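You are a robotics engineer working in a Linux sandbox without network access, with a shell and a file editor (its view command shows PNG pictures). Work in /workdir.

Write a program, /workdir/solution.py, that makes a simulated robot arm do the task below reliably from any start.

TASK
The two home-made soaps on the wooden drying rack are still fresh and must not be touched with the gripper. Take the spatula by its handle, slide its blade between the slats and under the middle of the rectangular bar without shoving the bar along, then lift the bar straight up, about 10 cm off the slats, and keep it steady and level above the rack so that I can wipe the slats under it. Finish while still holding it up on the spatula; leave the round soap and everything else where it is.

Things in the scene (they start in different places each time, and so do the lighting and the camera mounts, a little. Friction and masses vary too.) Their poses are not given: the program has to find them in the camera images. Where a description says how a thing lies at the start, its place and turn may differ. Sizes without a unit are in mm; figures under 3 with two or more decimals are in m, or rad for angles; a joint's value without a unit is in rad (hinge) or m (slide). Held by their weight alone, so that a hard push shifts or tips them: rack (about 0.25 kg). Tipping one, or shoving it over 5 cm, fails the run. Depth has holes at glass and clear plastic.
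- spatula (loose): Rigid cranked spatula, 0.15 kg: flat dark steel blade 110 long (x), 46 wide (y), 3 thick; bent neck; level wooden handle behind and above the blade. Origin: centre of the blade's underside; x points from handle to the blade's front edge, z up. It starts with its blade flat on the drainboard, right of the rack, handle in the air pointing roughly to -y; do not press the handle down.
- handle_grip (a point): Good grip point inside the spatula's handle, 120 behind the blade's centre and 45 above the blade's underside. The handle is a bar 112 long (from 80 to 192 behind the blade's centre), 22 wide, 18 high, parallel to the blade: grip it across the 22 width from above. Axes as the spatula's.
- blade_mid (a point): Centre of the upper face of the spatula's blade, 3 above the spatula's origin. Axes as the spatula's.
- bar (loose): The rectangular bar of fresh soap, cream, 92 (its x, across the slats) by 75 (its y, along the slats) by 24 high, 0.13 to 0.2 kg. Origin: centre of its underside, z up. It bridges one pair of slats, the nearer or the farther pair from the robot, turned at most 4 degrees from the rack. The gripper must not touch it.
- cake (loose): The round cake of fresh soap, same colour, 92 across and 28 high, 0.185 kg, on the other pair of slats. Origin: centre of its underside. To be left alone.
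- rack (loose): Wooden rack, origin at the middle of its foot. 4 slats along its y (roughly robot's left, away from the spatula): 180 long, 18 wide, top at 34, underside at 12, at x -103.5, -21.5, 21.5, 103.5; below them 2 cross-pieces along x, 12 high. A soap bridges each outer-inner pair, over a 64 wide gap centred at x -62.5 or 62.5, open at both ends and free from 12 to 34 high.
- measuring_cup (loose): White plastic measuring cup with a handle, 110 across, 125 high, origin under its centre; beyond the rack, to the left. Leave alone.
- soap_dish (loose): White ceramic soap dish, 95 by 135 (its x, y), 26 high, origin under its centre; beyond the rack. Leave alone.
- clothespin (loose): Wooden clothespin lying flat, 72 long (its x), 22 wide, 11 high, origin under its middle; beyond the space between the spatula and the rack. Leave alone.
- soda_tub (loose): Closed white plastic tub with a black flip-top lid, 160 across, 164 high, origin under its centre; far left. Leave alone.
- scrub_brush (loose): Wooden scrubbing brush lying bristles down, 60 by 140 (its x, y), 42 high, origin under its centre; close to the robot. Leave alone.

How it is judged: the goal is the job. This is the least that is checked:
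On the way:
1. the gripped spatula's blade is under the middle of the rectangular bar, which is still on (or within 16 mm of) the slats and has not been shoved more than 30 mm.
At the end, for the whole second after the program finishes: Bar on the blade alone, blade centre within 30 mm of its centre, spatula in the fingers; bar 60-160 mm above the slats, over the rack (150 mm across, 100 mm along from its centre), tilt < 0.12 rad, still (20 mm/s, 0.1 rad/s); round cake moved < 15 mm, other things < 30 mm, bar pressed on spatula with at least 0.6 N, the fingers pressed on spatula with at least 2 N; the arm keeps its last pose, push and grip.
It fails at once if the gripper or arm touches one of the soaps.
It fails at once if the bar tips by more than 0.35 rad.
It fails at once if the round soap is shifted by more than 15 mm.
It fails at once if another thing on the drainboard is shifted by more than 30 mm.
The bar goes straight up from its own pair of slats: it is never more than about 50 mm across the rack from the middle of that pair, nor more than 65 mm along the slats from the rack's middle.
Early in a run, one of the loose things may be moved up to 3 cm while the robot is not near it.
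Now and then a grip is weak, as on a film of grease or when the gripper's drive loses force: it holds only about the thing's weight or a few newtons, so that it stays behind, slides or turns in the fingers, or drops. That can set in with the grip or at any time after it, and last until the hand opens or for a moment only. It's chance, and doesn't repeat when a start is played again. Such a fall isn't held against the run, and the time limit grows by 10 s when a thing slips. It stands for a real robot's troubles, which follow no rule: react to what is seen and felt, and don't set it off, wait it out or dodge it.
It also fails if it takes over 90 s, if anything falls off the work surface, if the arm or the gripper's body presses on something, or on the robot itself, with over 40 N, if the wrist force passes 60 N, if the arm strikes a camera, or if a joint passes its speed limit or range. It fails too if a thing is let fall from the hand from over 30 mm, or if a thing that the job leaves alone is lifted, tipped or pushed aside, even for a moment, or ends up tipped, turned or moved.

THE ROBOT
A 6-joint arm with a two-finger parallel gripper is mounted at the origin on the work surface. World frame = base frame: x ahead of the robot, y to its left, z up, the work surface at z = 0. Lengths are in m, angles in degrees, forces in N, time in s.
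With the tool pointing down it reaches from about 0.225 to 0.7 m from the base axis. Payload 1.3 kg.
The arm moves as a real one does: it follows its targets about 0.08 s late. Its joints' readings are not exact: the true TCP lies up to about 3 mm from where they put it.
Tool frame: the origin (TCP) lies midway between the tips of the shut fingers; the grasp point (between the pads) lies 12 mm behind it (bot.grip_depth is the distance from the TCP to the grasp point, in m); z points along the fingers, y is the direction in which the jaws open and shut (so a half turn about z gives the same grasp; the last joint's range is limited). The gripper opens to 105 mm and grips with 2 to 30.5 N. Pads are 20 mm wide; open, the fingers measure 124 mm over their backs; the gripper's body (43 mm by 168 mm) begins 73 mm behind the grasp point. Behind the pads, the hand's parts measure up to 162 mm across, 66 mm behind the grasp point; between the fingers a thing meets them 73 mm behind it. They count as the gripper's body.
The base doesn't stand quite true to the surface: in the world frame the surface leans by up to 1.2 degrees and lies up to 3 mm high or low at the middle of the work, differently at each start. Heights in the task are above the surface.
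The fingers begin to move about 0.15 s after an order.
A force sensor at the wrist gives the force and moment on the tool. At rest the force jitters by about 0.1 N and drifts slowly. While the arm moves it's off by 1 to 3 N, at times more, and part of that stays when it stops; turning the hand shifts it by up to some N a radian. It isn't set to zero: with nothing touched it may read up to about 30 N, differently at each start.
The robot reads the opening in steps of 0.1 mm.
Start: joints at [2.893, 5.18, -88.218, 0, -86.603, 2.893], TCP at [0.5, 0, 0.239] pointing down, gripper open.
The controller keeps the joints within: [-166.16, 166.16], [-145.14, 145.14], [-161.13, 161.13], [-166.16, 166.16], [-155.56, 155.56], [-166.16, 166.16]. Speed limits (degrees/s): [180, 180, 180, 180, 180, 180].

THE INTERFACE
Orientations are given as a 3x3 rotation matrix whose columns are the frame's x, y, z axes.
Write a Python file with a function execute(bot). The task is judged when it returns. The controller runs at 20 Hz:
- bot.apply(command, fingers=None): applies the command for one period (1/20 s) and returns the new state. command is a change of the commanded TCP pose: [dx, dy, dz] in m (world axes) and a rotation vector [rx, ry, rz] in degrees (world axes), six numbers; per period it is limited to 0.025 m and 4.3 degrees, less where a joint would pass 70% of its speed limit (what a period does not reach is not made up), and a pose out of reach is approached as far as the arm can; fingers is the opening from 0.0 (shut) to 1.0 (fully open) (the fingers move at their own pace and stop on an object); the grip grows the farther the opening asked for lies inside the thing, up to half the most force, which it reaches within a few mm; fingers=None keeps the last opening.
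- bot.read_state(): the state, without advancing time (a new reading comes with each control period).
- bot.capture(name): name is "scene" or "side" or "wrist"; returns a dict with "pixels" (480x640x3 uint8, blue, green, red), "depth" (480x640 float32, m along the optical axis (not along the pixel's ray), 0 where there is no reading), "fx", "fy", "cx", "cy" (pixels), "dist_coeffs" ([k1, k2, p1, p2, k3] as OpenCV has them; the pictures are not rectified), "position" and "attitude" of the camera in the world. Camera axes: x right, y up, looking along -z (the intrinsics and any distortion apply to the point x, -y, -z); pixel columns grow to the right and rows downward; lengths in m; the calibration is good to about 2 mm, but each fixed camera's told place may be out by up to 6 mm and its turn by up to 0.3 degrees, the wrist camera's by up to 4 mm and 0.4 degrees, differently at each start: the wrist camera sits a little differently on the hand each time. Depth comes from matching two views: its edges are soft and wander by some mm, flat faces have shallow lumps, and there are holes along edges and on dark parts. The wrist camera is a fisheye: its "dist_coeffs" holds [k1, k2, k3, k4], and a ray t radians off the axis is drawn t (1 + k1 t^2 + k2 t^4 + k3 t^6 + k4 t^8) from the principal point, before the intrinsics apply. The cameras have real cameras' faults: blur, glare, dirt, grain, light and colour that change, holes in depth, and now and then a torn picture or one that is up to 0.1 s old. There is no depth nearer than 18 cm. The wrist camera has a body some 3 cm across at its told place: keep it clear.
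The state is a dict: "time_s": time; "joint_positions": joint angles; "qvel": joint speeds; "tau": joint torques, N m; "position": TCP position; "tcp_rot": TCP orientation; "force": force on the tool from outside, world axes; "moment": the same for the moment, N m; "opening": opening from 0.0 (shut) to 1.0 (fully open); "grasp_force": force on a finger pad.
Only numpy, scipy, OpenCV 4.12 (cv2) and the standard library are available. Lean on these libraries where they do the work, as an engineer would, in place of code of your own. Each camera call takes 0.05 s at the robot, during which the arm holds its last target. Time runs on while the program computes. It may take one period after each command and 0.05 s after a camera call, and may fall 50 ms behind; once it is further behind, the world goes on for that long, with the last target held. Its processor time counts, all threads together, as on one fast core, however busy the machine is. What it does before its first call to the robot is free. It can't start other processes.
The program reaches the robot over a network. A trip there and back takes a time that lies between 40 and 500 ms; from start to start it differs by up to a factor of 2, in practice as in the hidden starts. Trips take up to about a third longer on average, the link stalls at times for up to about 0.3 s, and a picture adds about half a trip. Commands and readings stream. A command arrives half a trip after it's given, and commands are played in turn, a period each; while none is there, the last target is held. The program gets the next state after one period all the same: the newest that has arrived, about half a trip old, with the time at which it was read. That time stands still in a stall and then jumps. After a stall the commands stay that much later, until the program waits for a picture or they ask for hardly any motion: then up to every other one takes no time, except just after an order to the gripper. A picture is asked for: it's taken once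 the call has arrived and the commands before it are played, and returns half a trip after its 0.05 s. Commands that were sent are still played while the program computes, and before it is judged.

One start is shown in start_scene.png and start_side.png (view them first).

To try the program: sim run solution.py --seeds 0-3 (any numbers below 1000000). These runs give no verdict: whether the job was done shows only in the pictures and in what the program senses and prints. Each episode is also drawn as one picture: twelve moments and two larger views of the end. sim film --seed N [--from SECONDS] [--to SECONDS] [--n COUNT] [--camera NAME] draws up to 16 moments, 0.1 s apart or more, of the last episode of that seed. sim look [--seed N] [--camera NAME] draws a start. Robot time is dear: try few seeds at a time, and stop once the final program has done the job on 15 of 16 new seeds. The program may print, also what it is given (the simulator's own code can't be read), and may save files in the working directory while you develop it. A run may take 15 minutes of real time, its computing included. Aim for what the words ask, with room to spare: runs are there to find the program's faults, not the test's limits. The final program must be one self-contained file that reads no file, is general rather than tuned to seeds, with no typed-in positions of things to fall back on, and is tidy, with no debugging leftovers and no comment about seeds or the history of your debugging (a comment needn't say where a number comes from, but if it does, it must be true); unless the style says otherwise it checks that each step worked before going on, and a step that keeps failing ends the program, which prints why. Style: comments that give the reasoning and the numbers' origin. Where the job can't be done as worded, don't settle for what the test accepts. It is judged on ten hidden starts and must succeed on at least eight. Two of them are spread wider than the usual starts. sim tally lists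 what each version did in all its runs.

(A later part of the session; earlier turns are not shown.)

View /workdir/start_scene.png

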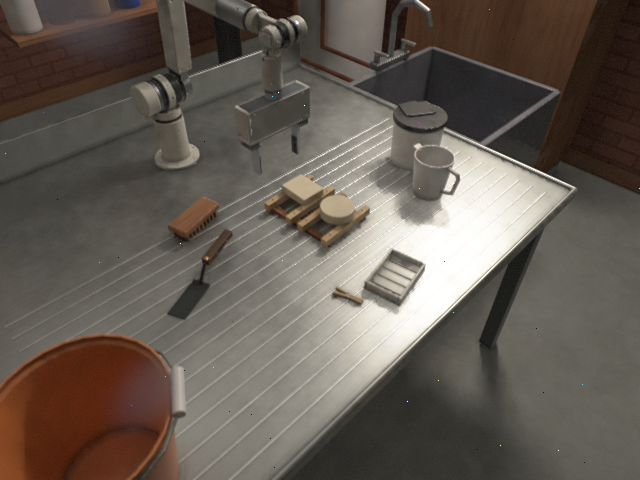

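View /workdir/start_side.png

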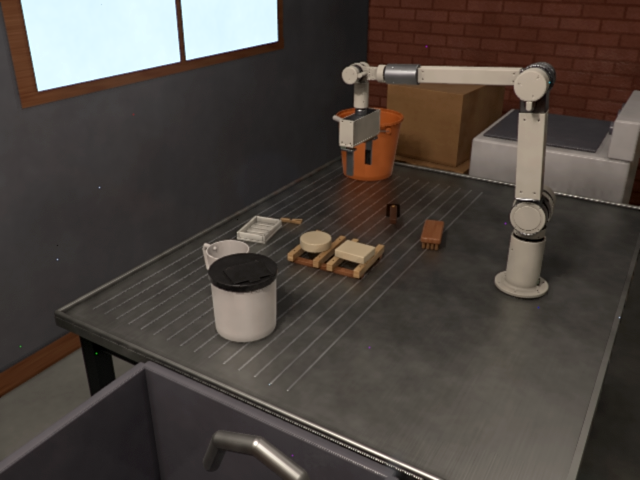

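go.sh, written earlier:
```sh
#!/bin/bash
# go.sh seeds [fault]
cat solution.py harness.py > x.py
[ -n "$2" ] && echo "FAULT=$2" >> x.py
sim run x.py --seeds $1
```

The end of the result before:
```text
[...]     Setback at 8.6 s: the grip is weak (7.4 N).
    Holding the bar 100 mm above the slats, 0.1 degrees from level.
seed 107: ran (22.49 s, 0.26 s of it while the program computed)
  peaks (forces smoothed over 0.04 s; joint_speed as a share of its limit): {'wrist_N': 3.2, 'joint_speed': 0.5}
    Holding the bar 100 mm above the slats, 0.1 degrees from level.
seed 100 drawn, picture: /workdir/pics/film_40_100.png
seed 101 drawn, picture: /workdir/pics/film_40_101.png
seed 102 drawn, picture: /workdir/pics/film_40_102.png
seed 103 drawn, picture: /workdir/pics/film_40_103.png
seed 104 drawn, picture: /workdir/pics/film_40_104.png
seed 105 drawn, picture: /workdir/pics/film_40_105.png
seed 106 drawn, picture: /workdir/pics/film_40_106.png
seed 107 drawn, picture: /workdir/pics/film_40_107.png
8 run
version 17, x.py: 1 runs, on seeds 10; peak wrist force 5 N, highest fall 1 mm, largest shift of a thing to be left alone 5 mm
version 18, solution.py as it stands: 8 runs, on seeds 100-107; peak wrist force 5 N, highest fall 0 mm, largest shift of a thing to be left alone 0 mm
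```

```bash
cd /workdir; sim film --seed 101 --from 21.5 --to 37 --n 16 --camera wrist; cp pics/film_40_101.png f101.png; ./go.sh 101
```

View /workdir/f101.png

```text
picture: /workdir/pics/part_3_101.png
seed 101: ran (33.27 s, 0.21 s of it while the program computed)
  peaks (forces smoothed over 0.04 s; joint_speed as a share of its limit): {'wrist_N': 3.17, 'joint_speed': 0.5}
  printed:
    0.0 survey
      find_spatula [ 505.5 -226.8    0. ] yaw -103.7 dive -0.0
      find_lane [614.4 207.7   0. ] yaw 91.9 dive -0.0
      find_spatula [ 484.  -224.4    0. ] yaw -103.5 dive -0.0
    5.1 turn_spatula
    12.5 let_go
      find_spatula [615.  -21.6   0. ] yaw 45.8 dive -0.0
      blade-vs-expected [-0.9 -1.6  0. ] yaw 0.0 dive 0.1
    20.7 aim_at_gap
      blade-vs-expected [-0.1  0.7  0.2] yaw 0.0 dive -0.0
      find_lane [620.  203.8   0. ] yaw 91.9 dive -0.0
    23.2 slide_under_bar
      bar-in-lane [-0.5 -2.4 33.9] yaw -0.0 dive 0.1
    27.6 lift_bar
      bar-in-lane [-2.9 -2.6 53.2] yaw -0.0 dive 1.5
      bar-in-lane [ -3.2  -3.2 134.5] yaw -0.0 dive 0.1
    Holding the bar 101 mm above the slats, 0.2 degrees from level.
    dM {'aim_at_gap': 0.137, 'slide_under_bar': 0.033, 'lift_bar': 0.059} q [ -33.  -16. -108.  -14.  -92. -125.] [  3.  46. -69.  71. -60. 109.]
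    r/11605.pkl
seed 101 drawn, picture: /workdir/pics/film_41_101.png
1 run
```

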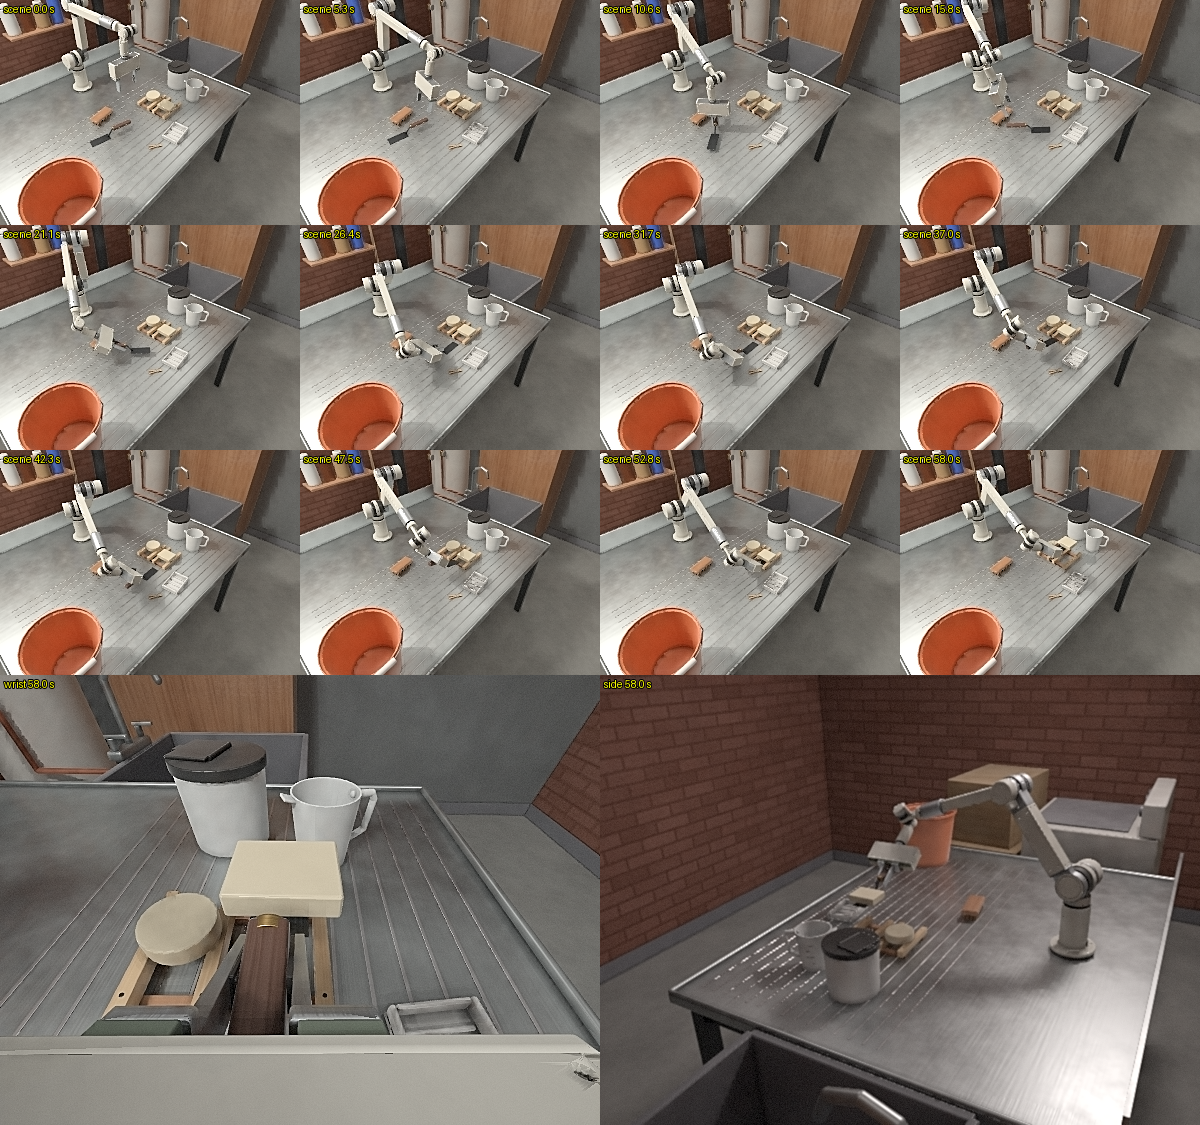

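View /workdir/pics/part_3_101.png

```bash
cd /workdir; sim run solution.py --seeds 108-115 | grep -v printed: ; sim tally | tail -3
```

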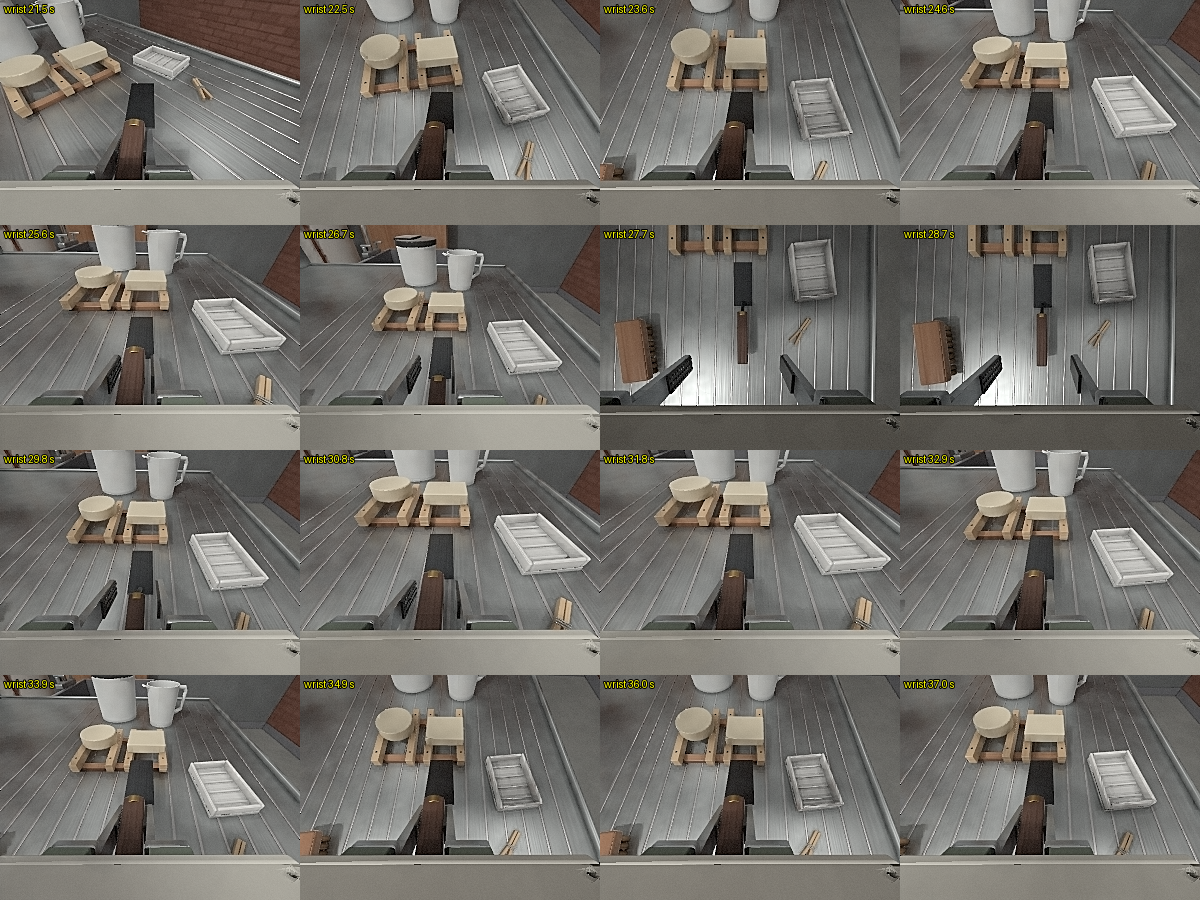

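```text
seed 108: ran (49.06 s, 0.36 s of it while the program computed)
  peaks (forces smoothed over 0.04 s; joint_speed as a share of its limit): {'wrist_N': 3.51, 'joint_speed': 0.42}
    Setback at 19.0 s: the grip is weak (9.1 N).
    Setback at 27.1 s: the grip is weak (9.4 N).
    Holding the bar 101 mm above the slats, 0.1 degrees from level.
seed 109: ran (36.48 s, 0.25 s of it while the program computed)
  peaks (forces smoothed over 0.04 s; joint_speed as a share of its limit): {'wrist_N': 3.23, 'joint_speed': 0.6}
    Holding the bar 100 mm above the slats, 0.1 degrees from level.
seed 110: ran (35.88 s, 0.28 s of it while the program computed)
  peaks (forces smoothed over 0.04 s; joint_speed as a share of its limit): {'wrist_N': 3.72, 'joint_speed': 0.39}
    Holding the bar 100 mm above the slats, 0.1 degrees from level.
seed 111: ran (33.18 s, 0.32 s of it while the program computed)
  peaks (forces smoothed over 0.04 s; joint_speed as a share of its limit): {'wrist_N': 3.58, 'joint_speed': 0.36}
    Holding the bar 100 mm above the slats, 0.1 degrees from level.
seed 112: ran (21.65 s, 0.07 s of it while the program computed)
  peaks (forces smoothed over 0.04 s; joint_speed as a share of its limit): {'wrist_N': 3.69, 'joint_speed': 0.55}
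    Holding the bar 99 mm above the slats, 0.1 degrees from level.
seed 113: ran (23.65 s, 0.13 s of it while the program computed)
  peaks (forces smoothed over 0.04 s; joint_speed as a share of its limit): {'wrist_N': 3.22, 'joint_speed': 0.55}
    Holding the bar 100 mm above the slats, 0.0 degrees from level.
seed 114: ran (37.08 s, 0.23 s of it while the program computed)
  peaks (forces smoothed over 0.04 s; joint_speed as a share of its limit): {'wrist_N': 3.64, 'joint_speed': 0.41}
    Holding the bar 100 mm above the slats, 0.1 degrees from level.
seed 115: ran (42.93 s, 0.32 s of it while the program computed)
  peaks (forces smoothed over 0.04 s; joint_speed as a share of its limit): {'wrist_N': 3.45, 'joint_speed': 0.4}
    Setback at 9.3 s: the grip is weak (5.9 N).
    Holding the bar 100 mm above the slats, 0.1 degrees from level.
seed 108 drawn, picture: /workdir/pics/film_49_108.png
seed 109 drawn, picture: /workdir/pics/film_49_109.png
seed 110 drawn, picture: /workdir/pics/film_49_110.png
seed 111 drawn, picture: /workdir/pics/film_49_111.png
seed 112 drawn, picture: /workdir/pics/film_49_112.png
seed 113 drawn, picture: /workdir/pics/film_49_113.png
seed 114 drawn, picture: /workdir/pics/film_49_114.png
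seed 115 drawn, picture: /workdir/pics/film_49_115.png
8 run
version 17, x.py: 1 runs, on seeds 10; peak wrist force 5 N, highest fall 1 mm, largest shift of a thing to be left alone 5 mm
version 18, solution.py as it stands: 16 runs, on seeds 100-115; peak wrist force 5 N, highest fall 0 mm, largest shift of a thing to be left alone 0 mm
version 19, x.py: 1 runs, on seeds 101; peak wrist force 3 N, highest fall 0 mm, largest shift of a thing to be left alone 0 mm
```

```bash
cd /workdir; python3 -c "
import cv2,numpy as np
a=[]
for s in range(100,116):
    im=cv2.imread(f'pics/film_{40 if s<108 else 49}_{s}.png')[675:]
    x=np.hstack([cv2.resize(im[:,:600],(300,225)),cv2.resize(im[110:350,750:1070],(300,225))])
    a.append(cv2.putText(x,str(s),(5,40),0,.7,(0,255,255),2))
a+= [a[0]*0]*2
cv2.imwrite('v.png',np.vstack([np.hstack(a[i:i+3]) for i in range(0,18,3)]))"; sed -n '/^class Job/,$p' solution.py; grep -n -i -E "seed|debug|open\(" solution.py
```

View /workdir/v.png

```text
class Job:
    def __init__(self, bot):
        self.arm = Arm(bot)
        self.clutter = Clutter()
        self.setbacks = 0
        self.spatula = None    # where it was last seen or left
        self.lane = None
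        self.hold = None       # the hand's pose in the spatula's frame, while it is gripped
        self.load = 0.0        # the wrist moment to expect while the braced grip is sound

    def run(self):
        while self.setbacks < ATTEMPTS:
            try:
                self.take_spatula()
                self.aim_at_gap()
                self.slide_under_bar()
                self.lift_bar()
                return
            except Setback as setback:
                print(f"Setback at {self.arm.state['time_s']:.1f} s: {setback}.")
                self.setbacks += 1
                # A weak grip may last until the hand opens, so each retry starts with a new one.
                self.let_go()
        print(f"Giving up after {ATTEMPTS} attempts, for the reasons above.")

    # ---- finding things

    def survey(self):
        arm = self.arm
        views = [arm.look()]     # from here the camera sees what the fingers hide from higher up
        self.spatula = None
        for viewpoint in VIEWPOINTS:
            arm.move(hand_pose(*viewpoint, 0, LOOK_LEAN))
            views.append(arm.look())
            spatula, lane = find_spatula(views[-1]), find_lane(views[-1])
            self.spatula = self.spatula if spatula is None else spatula
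            self.lane = self.lane if lane is None else lane
            if self.spatula is not None and self.lane is not None:
                for view in views:
                    self.clutter.update(view, self.spatula)
                return
        raise Setback("cannot find the " + ("spatula" if self.spatula is None else "bar on its slats"))

    def look_closely(self):
        """Measure the spatula from just above it; False if it is not where it was."""
        handle = (self.spatula @ pose(HANDLE_MIDDLE))[:3, 3]
        yaw = bearing_of(handle) + np.clip(wrap(yaw_of(self.spatula) - bearing_of(handle)), -140, 140)
        # High enough for depth on the handle, and a little back so the palm does not hide its tail.
        self.arm.set_fingers(FULL_OPENING)
        self.arm.move(drawn_in(pose(*handle[:2], 0, yaw) @ hand_pose(-0.025, 0, 0.17, 0, LOOK_LEAN)))
        view, spatula = self.arm.look_for(find_spatula)
        if spatula is None:
            return False
        self.spatula = spatula
        self.clutter.update(view, spatula)
        return True

    def locate_spatula(self):
        if self.spatula is None or self.lane is None or not self.look_closely():
            self.survey()
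            if not self.look_closely():
                raise Setback("cannot make out the spatula from close by")

    # ---- gripping

    def held_spatula(self):
        return self.arm.hand @ inv(self.hold)

    def handle_in_fingers(self):
        return abs(self.arm.opening - HANDLE_WIDTH) < 0.003

    def grip_failing(self):
        return not self.handle_in_fingers() or self.arm.state["grasp_force"] < FIRM_GRIP

    def load_changed(self):
        """Whether the spatula has slipped or struck something.

        It adds 0.3 N m at the wrist, while moving adds only brief peaks.  Turning the hand shifts
        the sensor too, by some 0.1 N m over the scoop, so slow changes are followed.
        """
        change = self.arm.moment(SPATULA_MOMENT) - self.load
        self.load += np.clip(change, -0.006, 0.006)
        return self.grip_failing() or abs(change) > 0.13

    def check_grip(self):
        if not self.handle_in_fingers():
            raise Setback("the handle is not in the fingers")
        if self.grip_failing():
            raise Setback(f"the grip is weak ({self.arm.state['grasp_force']:.1f} N)")

    def choose_hold(self, holds):
        """The first of the holds, and an opening, that leave the hand the most room; or None."""
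        for margin, opening in ((0.01, 0.046), (0.005, 0.036), (0.0, 0.034)):
            for hold in holds:
                if self.clutter.clears(hand_shape(opening), [self.spatula @ hold], margin, 0.003):
                    return hold, opening
        return None

    def choose_braced_hold(self):
        # Far forward gives the load the least lever.  At 130 mm the tail still reaches the palm.
        holds = [braced_hold(behind) for behind in (0.112, 0.121, 0.130)]
        return self.choose_hold([hold for hold in holds if arm_can_brace(self.spatula @ hold)])

    def grip(self, hold, opening):
        """Come down on the handle and close.  Returns the wrist moment of the empty hand."""
        arm, hand = self.arm, self.spatula @ hold
        arm.set_fingers(opening)
        arm.move(raised(hand, 0.05))
        if not arm.move(hand, 0.07, alarm=arm.push_alarm()):
            raise Setback("the hand met something on its way down to the handle")
        arm.settle()
        empty = arm.mean_moment()
        arm.set_fingers(0.0)
        self.hold = hold
        arm.wait_for(lambda: arm.opening < HANDLE_WIDTH + 0.001)
        closed = arm.state["time_s"]
        arm.wait_for(lambda: arm.state["time_s"] > closed + 0.08)     # a reading from after contact
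        self.check_grip()
        return empty

    def lift_off(self, height):
        """Raise the spatula, first edging away from anything that might overhang the blade."""
        start = self.arm.hand
        blade = out_of(self.spatula, BLADE_SHAPE)
        crowded = self.clutter.under(blade, 0.01) > blade[:, 2] + 0.005
        path = [raised(start, height)]
        if crowded.any() and not self.in_lane(self.spatula):
            away = blade[:, :2].mean(0) - blade[crowded, :2].mean(0)
            aside = pose(*(0.012 * away / max(norm(away), 0.01))) @ start
            path = [raised(start, 0.003), raised(aside, 0.004), raised(aside, height)]
        self.arm.follow(path, 0.06, alarm=self.grip_failing)

    def carrying_path(self, hold, start, end, height):
        """Hand poses from `start` to `end` with the spatula at least `height` up, or None if that
        would pass within 30 mm of something (a thing may have been moved so far since it was seen)."""
        ends = [raised(spatula, max(0, height - out_of(spatula, SPATULA_SHAPE)[:, 2].min())) @ hold
                for spatula in (start, end)]
        path = between(*ends, count=16)
        shape = np.vstack([into(hold, SPATULA_SHAPE), hand_shape(HANDLE_WIDTH)])
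        return path if self.clutter.clears(shape, path, 0.03, 0.01) else None

    def tip_depth(self, spatula):
        """How far the blade's tip is past the bar's near face."""
        return (inv(self.lane) @ spatula @ pose(BLADE_TIP))[0, 3] + BAR_ALONG / 2

    def in_lane(self, spatula):
        """Whether the blade is between the bar's slats, or over them."""
        relative = inv(self.lane) @ spatula
        tip = (relative @ pose(BLADE_TIP))[:3, 3]
        return -0.09 < tip[0] < 0.09 and abs(tip[1]) < 0.02 and abs(yaw_of(relative)) < 15

    def let_go(self):
        """Set down whatever is still in the fingers, open, and back off upwards."""
        arm = self.arm
        if self.hold is not None:
            held = self.held_spatula()
            self.spatula = pose(*held[:2, 3], 0, yaw_of(held))
            if self.handle_in_fingers():
                under = self.clutter.under(out_of(self.spatula, BLADE_SHAPE))
                # Short of the cross-pieces: pressed onto one, the sloping neck would wedge the rack along.
                rest = CROSS_PIECE_TOP + 0.007 if self.in_lane(held) else max(under.max(), 0)
                pushing = arm.push_alarm()
                arm.move(raised(self.spatula, min(rest, max(held[2, 3], 0))) @ self.hold, 0.07, 30,
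                         lambda: pushing() or not self.handle_in_fingers())
                arm.wait(0.15)
            self.hold = None
            arm.set_fingers(0.036)     # narrow enough to stay between the slats
            arm.wait_for(lambda: arm.opening > 0.033)
        if arm.hand[2, 3] < 0.12:
            arm.move(raised(arm.hand, 0.06), 0.15)

    # ---- the steps

    def take_spatula(self):
        """End with the spatula in the braced grip, in the open air."""
        self.locate_spatula()
        if self.choose_braced_hold() is None:
            self.turn_spatula()
            self.locate_spatula()
        choice = self.choose_braced_hold()
        if choice is None:
            raise Setback("the spatula lies where the hand cannot lean over its handle")
        self.grip(*choice)
        # After a slip the blade may lie under the bar, and then it must not go straight up.
        if (self.in_lane(self.spatula) and self.tip_depth(self.spatula) > ENTRY_DEPTH
                and self.spatula[2, 3] < SLAT_TOP - 0.005):
            self.back_out()
        else:
            self.lift_off(0.035)
        self.measure_hold()

    def turn_spatula(self):
        """With an upright grip, lay the spatula down where the braced grip can take it."""
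        arm = self.arm
        # The spatula alone has 0.09 N m about the first of these places, 0.13 about the last.
        holds = [upright_hold(behind, yaw) for yaw in (0, 180) for behind in (0.096, 0.108, 0.120)]
        choice = self.choose_hold([hold for hold in holds if abs(twist_of(self.spatula @ hold)) < MAX_TWIST])
        if choice is None:
            raise Setback("there is no room for the fingers beside the handle")
        hold = choice[0]
        place, path = self.plan_turn(hold)
        empty = self.grip(*choice)
        self.lift_off(max(path[0][2, 3] - arm.hand[2, 3], 0.01))
        arm.settle()
        self.check_grip()
        if abs(arm.mean_moment() - empty) < 0.055:
            raise Setback("the blade stayed behind when the handle was lifted")
        if not arm.follow(path, 0.2, alarm=self.grip_failing):
            raise Setback("the grip failed while the spatula was being turned")
        arm.move(place @ hold, 0.06)
        self.let_go()

    def plan_turn(self, hold):
        """A free place and heading for the spatula that is little out of the way, and a path to
        it that is as low as the clutter allows, so that a slip does no harm."""
        braced = braced_hold(0.112)
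        handle, goal = (self.spatula @ hold)[:2, 3], (self.lane @ pose(-0.25))[:2, 3]
        offsets = np.arange(-0.24, 0.25, 0.04)

        def detour(option):
            # A short way now counts most, then being near the rack, then pointing along it.
            dx, dy, yaw = option
            return (np.hypot(dx, dy) + 0.7 * norm(handle + (dx, dy) - goal)
                    + 0.001 * abs(yaw - yaw_of(self.lane)))

        def suits(place):
            # With margins, as the spatula will not land exactly there.
            return (abs(twist_of(place @ hold)) < MAX_TWIST and reach_of(place @ hold) < MAX_REACH - 0.03
                    and all(arm_can_brace(place @ pose(yaw=error) @ braced) for error in (-6, 6))
                    and self.clutter.has_seen(out_of(place, SPATULA_SHAPE))
                    and self.clutter.clears(SPATULA_SHAPE * (1, 1, 0), [place], 0.035)
                    and self.clutter.clears(hand_shape(0.046), [place @ braced], 0.02))

        options = sorted(itertools.product(offsets, offsets, (45, 65, 85)), key=detour)
        places = (pose(*(handle + (dx, dy)), 0, yaw) @ pose(-hold[0, 3]) for dx, dy, yaw in options)
        places = list(itertools.islice(filter(suits, places), 25))
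        for height, place in itertools.product((0.015, 0.03, 0.06, 0.08, 0.11), places):
            path = self.carrying_path(hold, self.spatula, place, height)
            if path is not None:
                return place, path
        raise Setback("there is no free place to turn the spatula to")

    def measure_hold(self):
        """See how the spatula really sits in the hand.  Returns the view."""
        def blade(view):
            # As it was, or sunk by 6 degrees about the pads.
            sunk = self.arm.hand @ pose(z=-BRACED_DEPTH, dive=-6) @ pose(z=BRACED_DEPTH) @ inv(self.hold)
            found = (find_blade(view, expected) for expected in (self.held_spatula(), sunk))
            return next((spatula for spatula in found if spatula is not None), None)

        view, spatula = self.arm.look_for(blade)
        self.check_grip()
        if spatula is None:
            raise Setback("the blade is not where the grip should hold it")
        self.hold = inv(spatula) @ self.arm.hand
        # A little droop only brings the tail to the palm; more suggests the handle is sliding out.
        # If it comes back with new grips, the palm is just farther off, and more is let pass.
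        lean = np.degrees(np.arcsin(self.hold[2, 0]))
        if abs(lean - BRACED_LEAN) > 5.5 + 2 * self.setbacks:
            raise Setback("the spatula has turned in the fingers")
        self.load = self.arm.moment(SPATULA_MOMENT)
        return view

    def entry_dive(self):
        """The gentlest dive that keeps the start of the scoop within reach."""
        for dive in (20, 27, 34):
            if reach_of(scoop(self.lane, dive, ENTRY_DEPTH) @ self.hold) < MAX_REACH - 0.01:
                break
        return dive

    def stand_off(self):
        """Where the spatula waits while the gap is measured: above the slats, and short of the
        bar even if the rack was moved 30 mm."""
        spatula = tip_before_bar(self.lane, 0.055, 0.052, self.entry_dive())
        return drawn_in(spatula @ self.hold) @ inv(self.hold)

    def scoop_path(self, start, end):
        dive = self.entry_dive()
        return [scoop(self.lane, dive, depth) @ self.hold for depth in np.linspace(start, end, 15)]

    def lead_in(self):
        """The pose over the gap from which the tip can sink to the start of the scoop."""
        return tip_before_bar(self.lane, 0.025, 0.044, self.entry_dive()) @ self.hold

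    def back_out(self):
        """Withdraw a spatula that was picked up from between the slats, along the scoop."""
        depth = min(self.tip_depth(self.spatula), FULL_DEPTH)
        path = self.scoop_path(depth, ENTRY_DEPTH) + [self.lead_in(), self.stand_off() @ self.hold]
        if not (self.arm.move(path[0], 0.03, 15, self.grip_failing)
                and self.arm.follow(path, 0.06, 20, self.grip_failing)):
            raise Setback("the grip failed while the blade was being withdrawn")

    def aim_at_gap(self):
        """Carry the spatula to the stand-off and measure blade and gap in one picture."""
        for _ in range(4):
            paths = (self.carrying_path(self.hold, self.held_spatula(), self.stand_off(), height)
                     for height in (0.03, 0.045, 0.06, 0.08, 0.11))
            path = next(filter(None, paths), None)
            if path is None:
                raise Setback("there is no clear way to the rack")
            arrived = (self.arm.move(path[0], 0.1, alarm=self.load_changed)
                       and self.arm.follow(path, 0.18, 45, self.load_changed))
            view = self.measure_hold()
            lane = find_lane(view) if arrived else None
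            if lane is not None:
                change, self.lane = inv(self.lane) @ lane, lane
                # A large change means the view was not square on: look again from the new place.
                if norm(change[:2, 3]) < 0.015 and abs(yaw_of(change)) < 5:
                    return
        raise Setback("cannot get a steady measure of the gap under the bar")

    def slide_under_bar(self):
        arm = self.arm
        path = self.scoop_path(ENTRY_DEPTH, FULL_DEPTH)
        if max(map(reach_of, path)) > MAX_REACH + 0.012:
            raise Setback("the bar is beyond the reach of the leaning hand")
        if not (arm.move(self.lead_in(), 0.1, alarm=self.load_changed)
                and arm.follow(path, 0.045, 15, self.load_changed)):
            raise Setback("the spatula slipped or touched something on its way in")
        _, bar = arm.look_for(lambda view: find_bar(view, self.lane))
        self.check_grip()
        if self.load_changed():
            raise Setback("the spatula does not hang free under the bar")
        if bar is None or norm((inv(self.held_spatula()) @ bar)[:2, 3]) > 0.015:
            raise Setback("the blade is not under the middle of the bar")

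    def lift_bar(self):
        arm = self.arm
        # Under the bar's weight the blade sinks by up to 5 degrees, until the tail meets the palm.
        # This first rise takes that up, nosing up a little to meet it, and just clears the slats.
        # The load on the wrist should grow; if it falls, the spatula is staying behind.
        arm.move(self.lane @ pose(z=PASS_HEIGHT + 0.032, dive=-1.5) @ self.hold, 0.035,
                 alarm=lambda: self.grip_failing() or arm.moment(SPATULA_MOMENT) < self.load - 0.13)
        for _ in range(4):
            self.check_grip()
            _, bar = arm.look_for(lambda view: find_bar(view, self.lane))
            self.check_grip()
            if bar is None or bar[2, 3] < SLAT_TOP + 0.004:
                raise Setback("the bar has not come up with the blade")
            if tilt_of(bar) > 9 or norm((inv(self.held_spatula()) @ bar)[:2, 3]) > 0.02:
                raise Setback("the bar does not lie well on the blade")
            height = bar[2, 3] - SLAT_TOP
            if abs(height - LIFT) < 0.01 and tilt_of(bar) < 2:
                print(f"Holding the bar {1000 * height:.0f} mm above the slats, "
                      f"{tilt_of(bar):.1f} degrees from level.")
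                return
            # From here it is the bar, as seen in the hand, that is steered: level and straight up.
            self.load = arm.moment(SPATULA_MOMENT)
            bar_hold = inv(bar) @ arm.hand
            level = pose(*bar[:2, 3], SLAT_TOP + LIFT, yaw_of(bar))
            first_leg = raised(level, min(0, height + 0.02 - LIFT))
            arm.follow([first_leg @ bar_hold, level @ bar_hold], 0.06, 8, self.load_changed)
        raise Setback("the bar does not stay level")


def execute(bot):
    cv2.setNumThreads(1)     # processor time counts for all threads together
    Job(bot).run()
```

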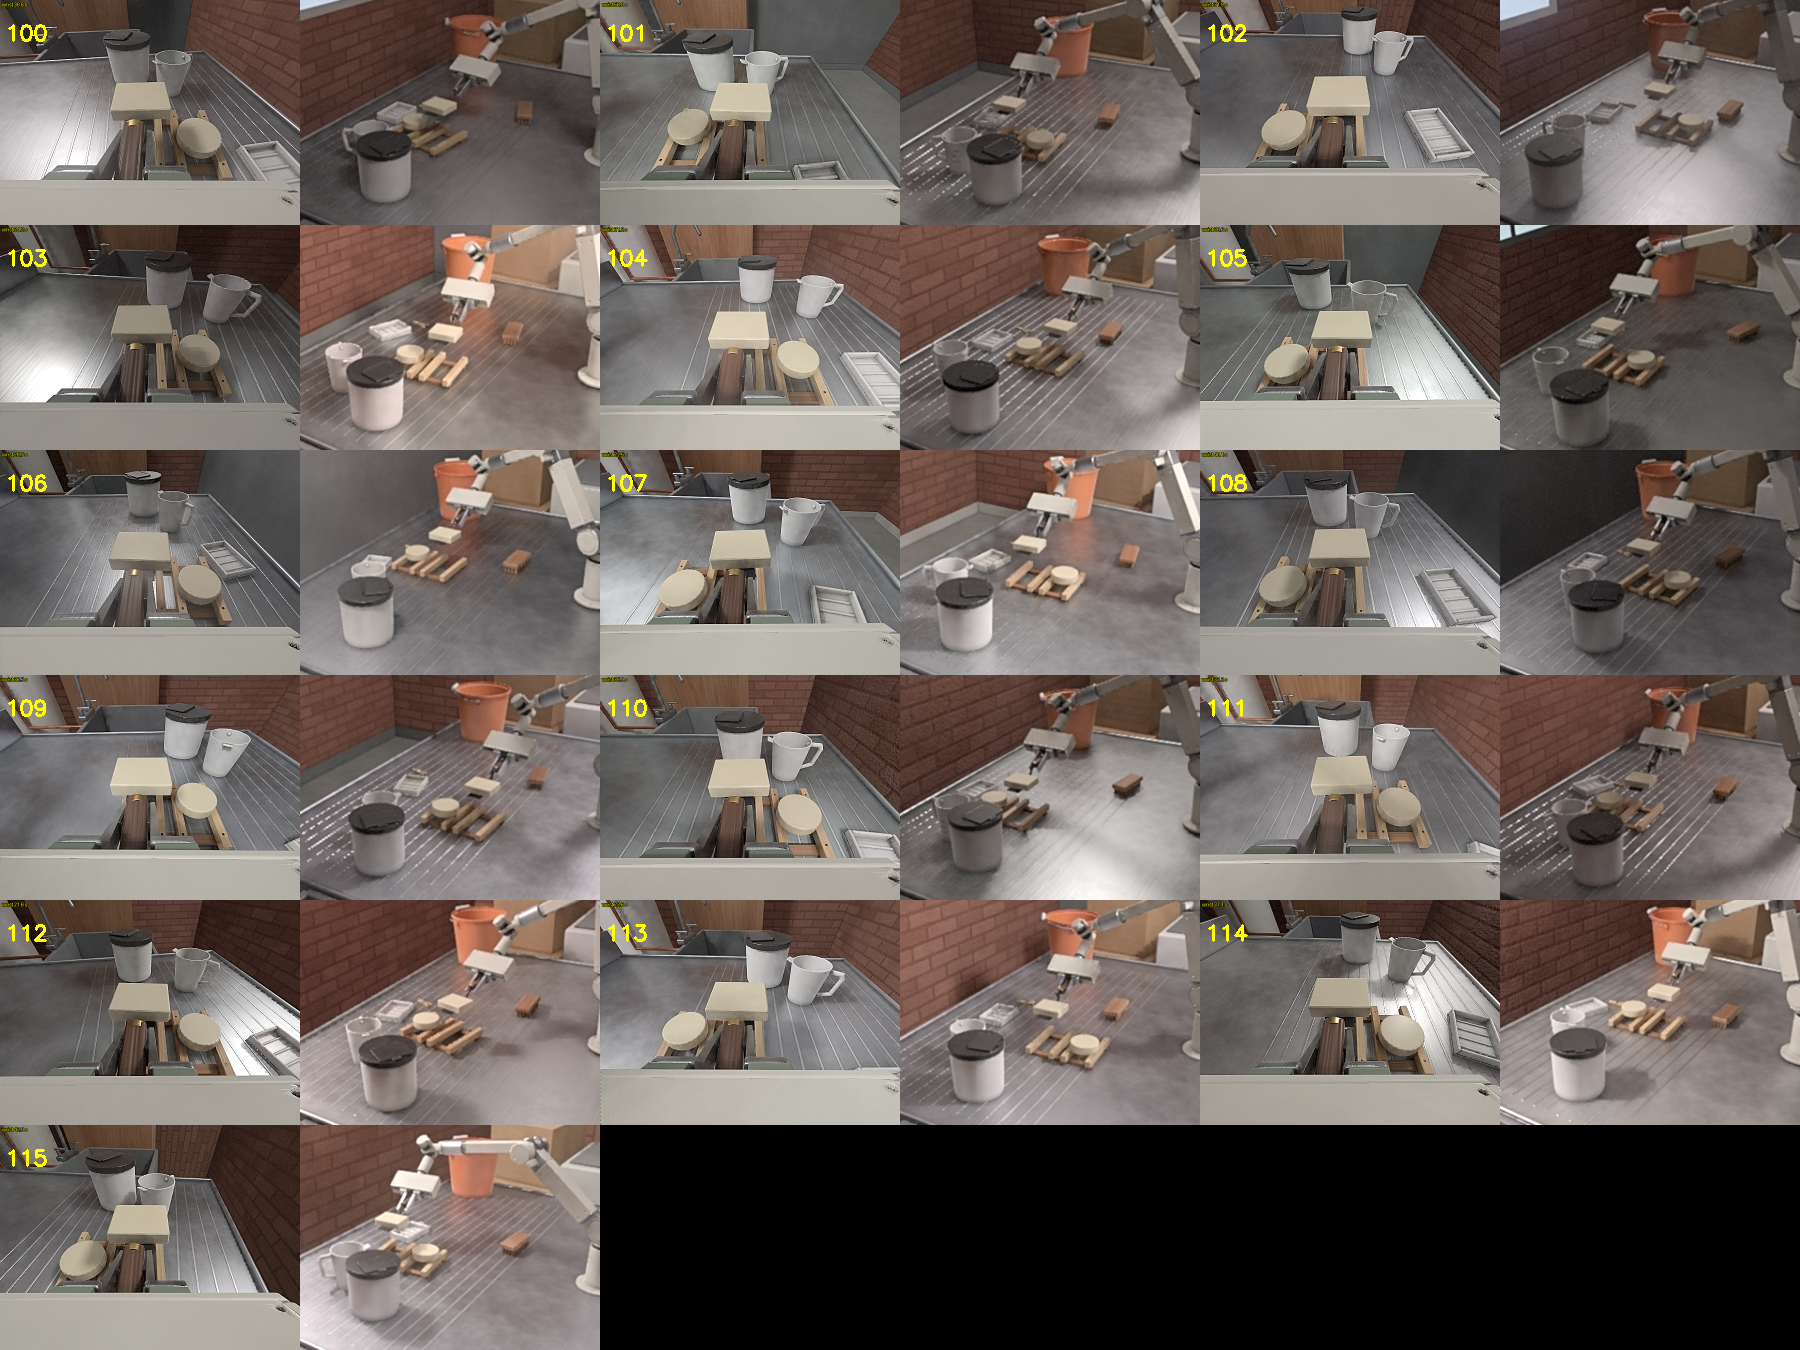

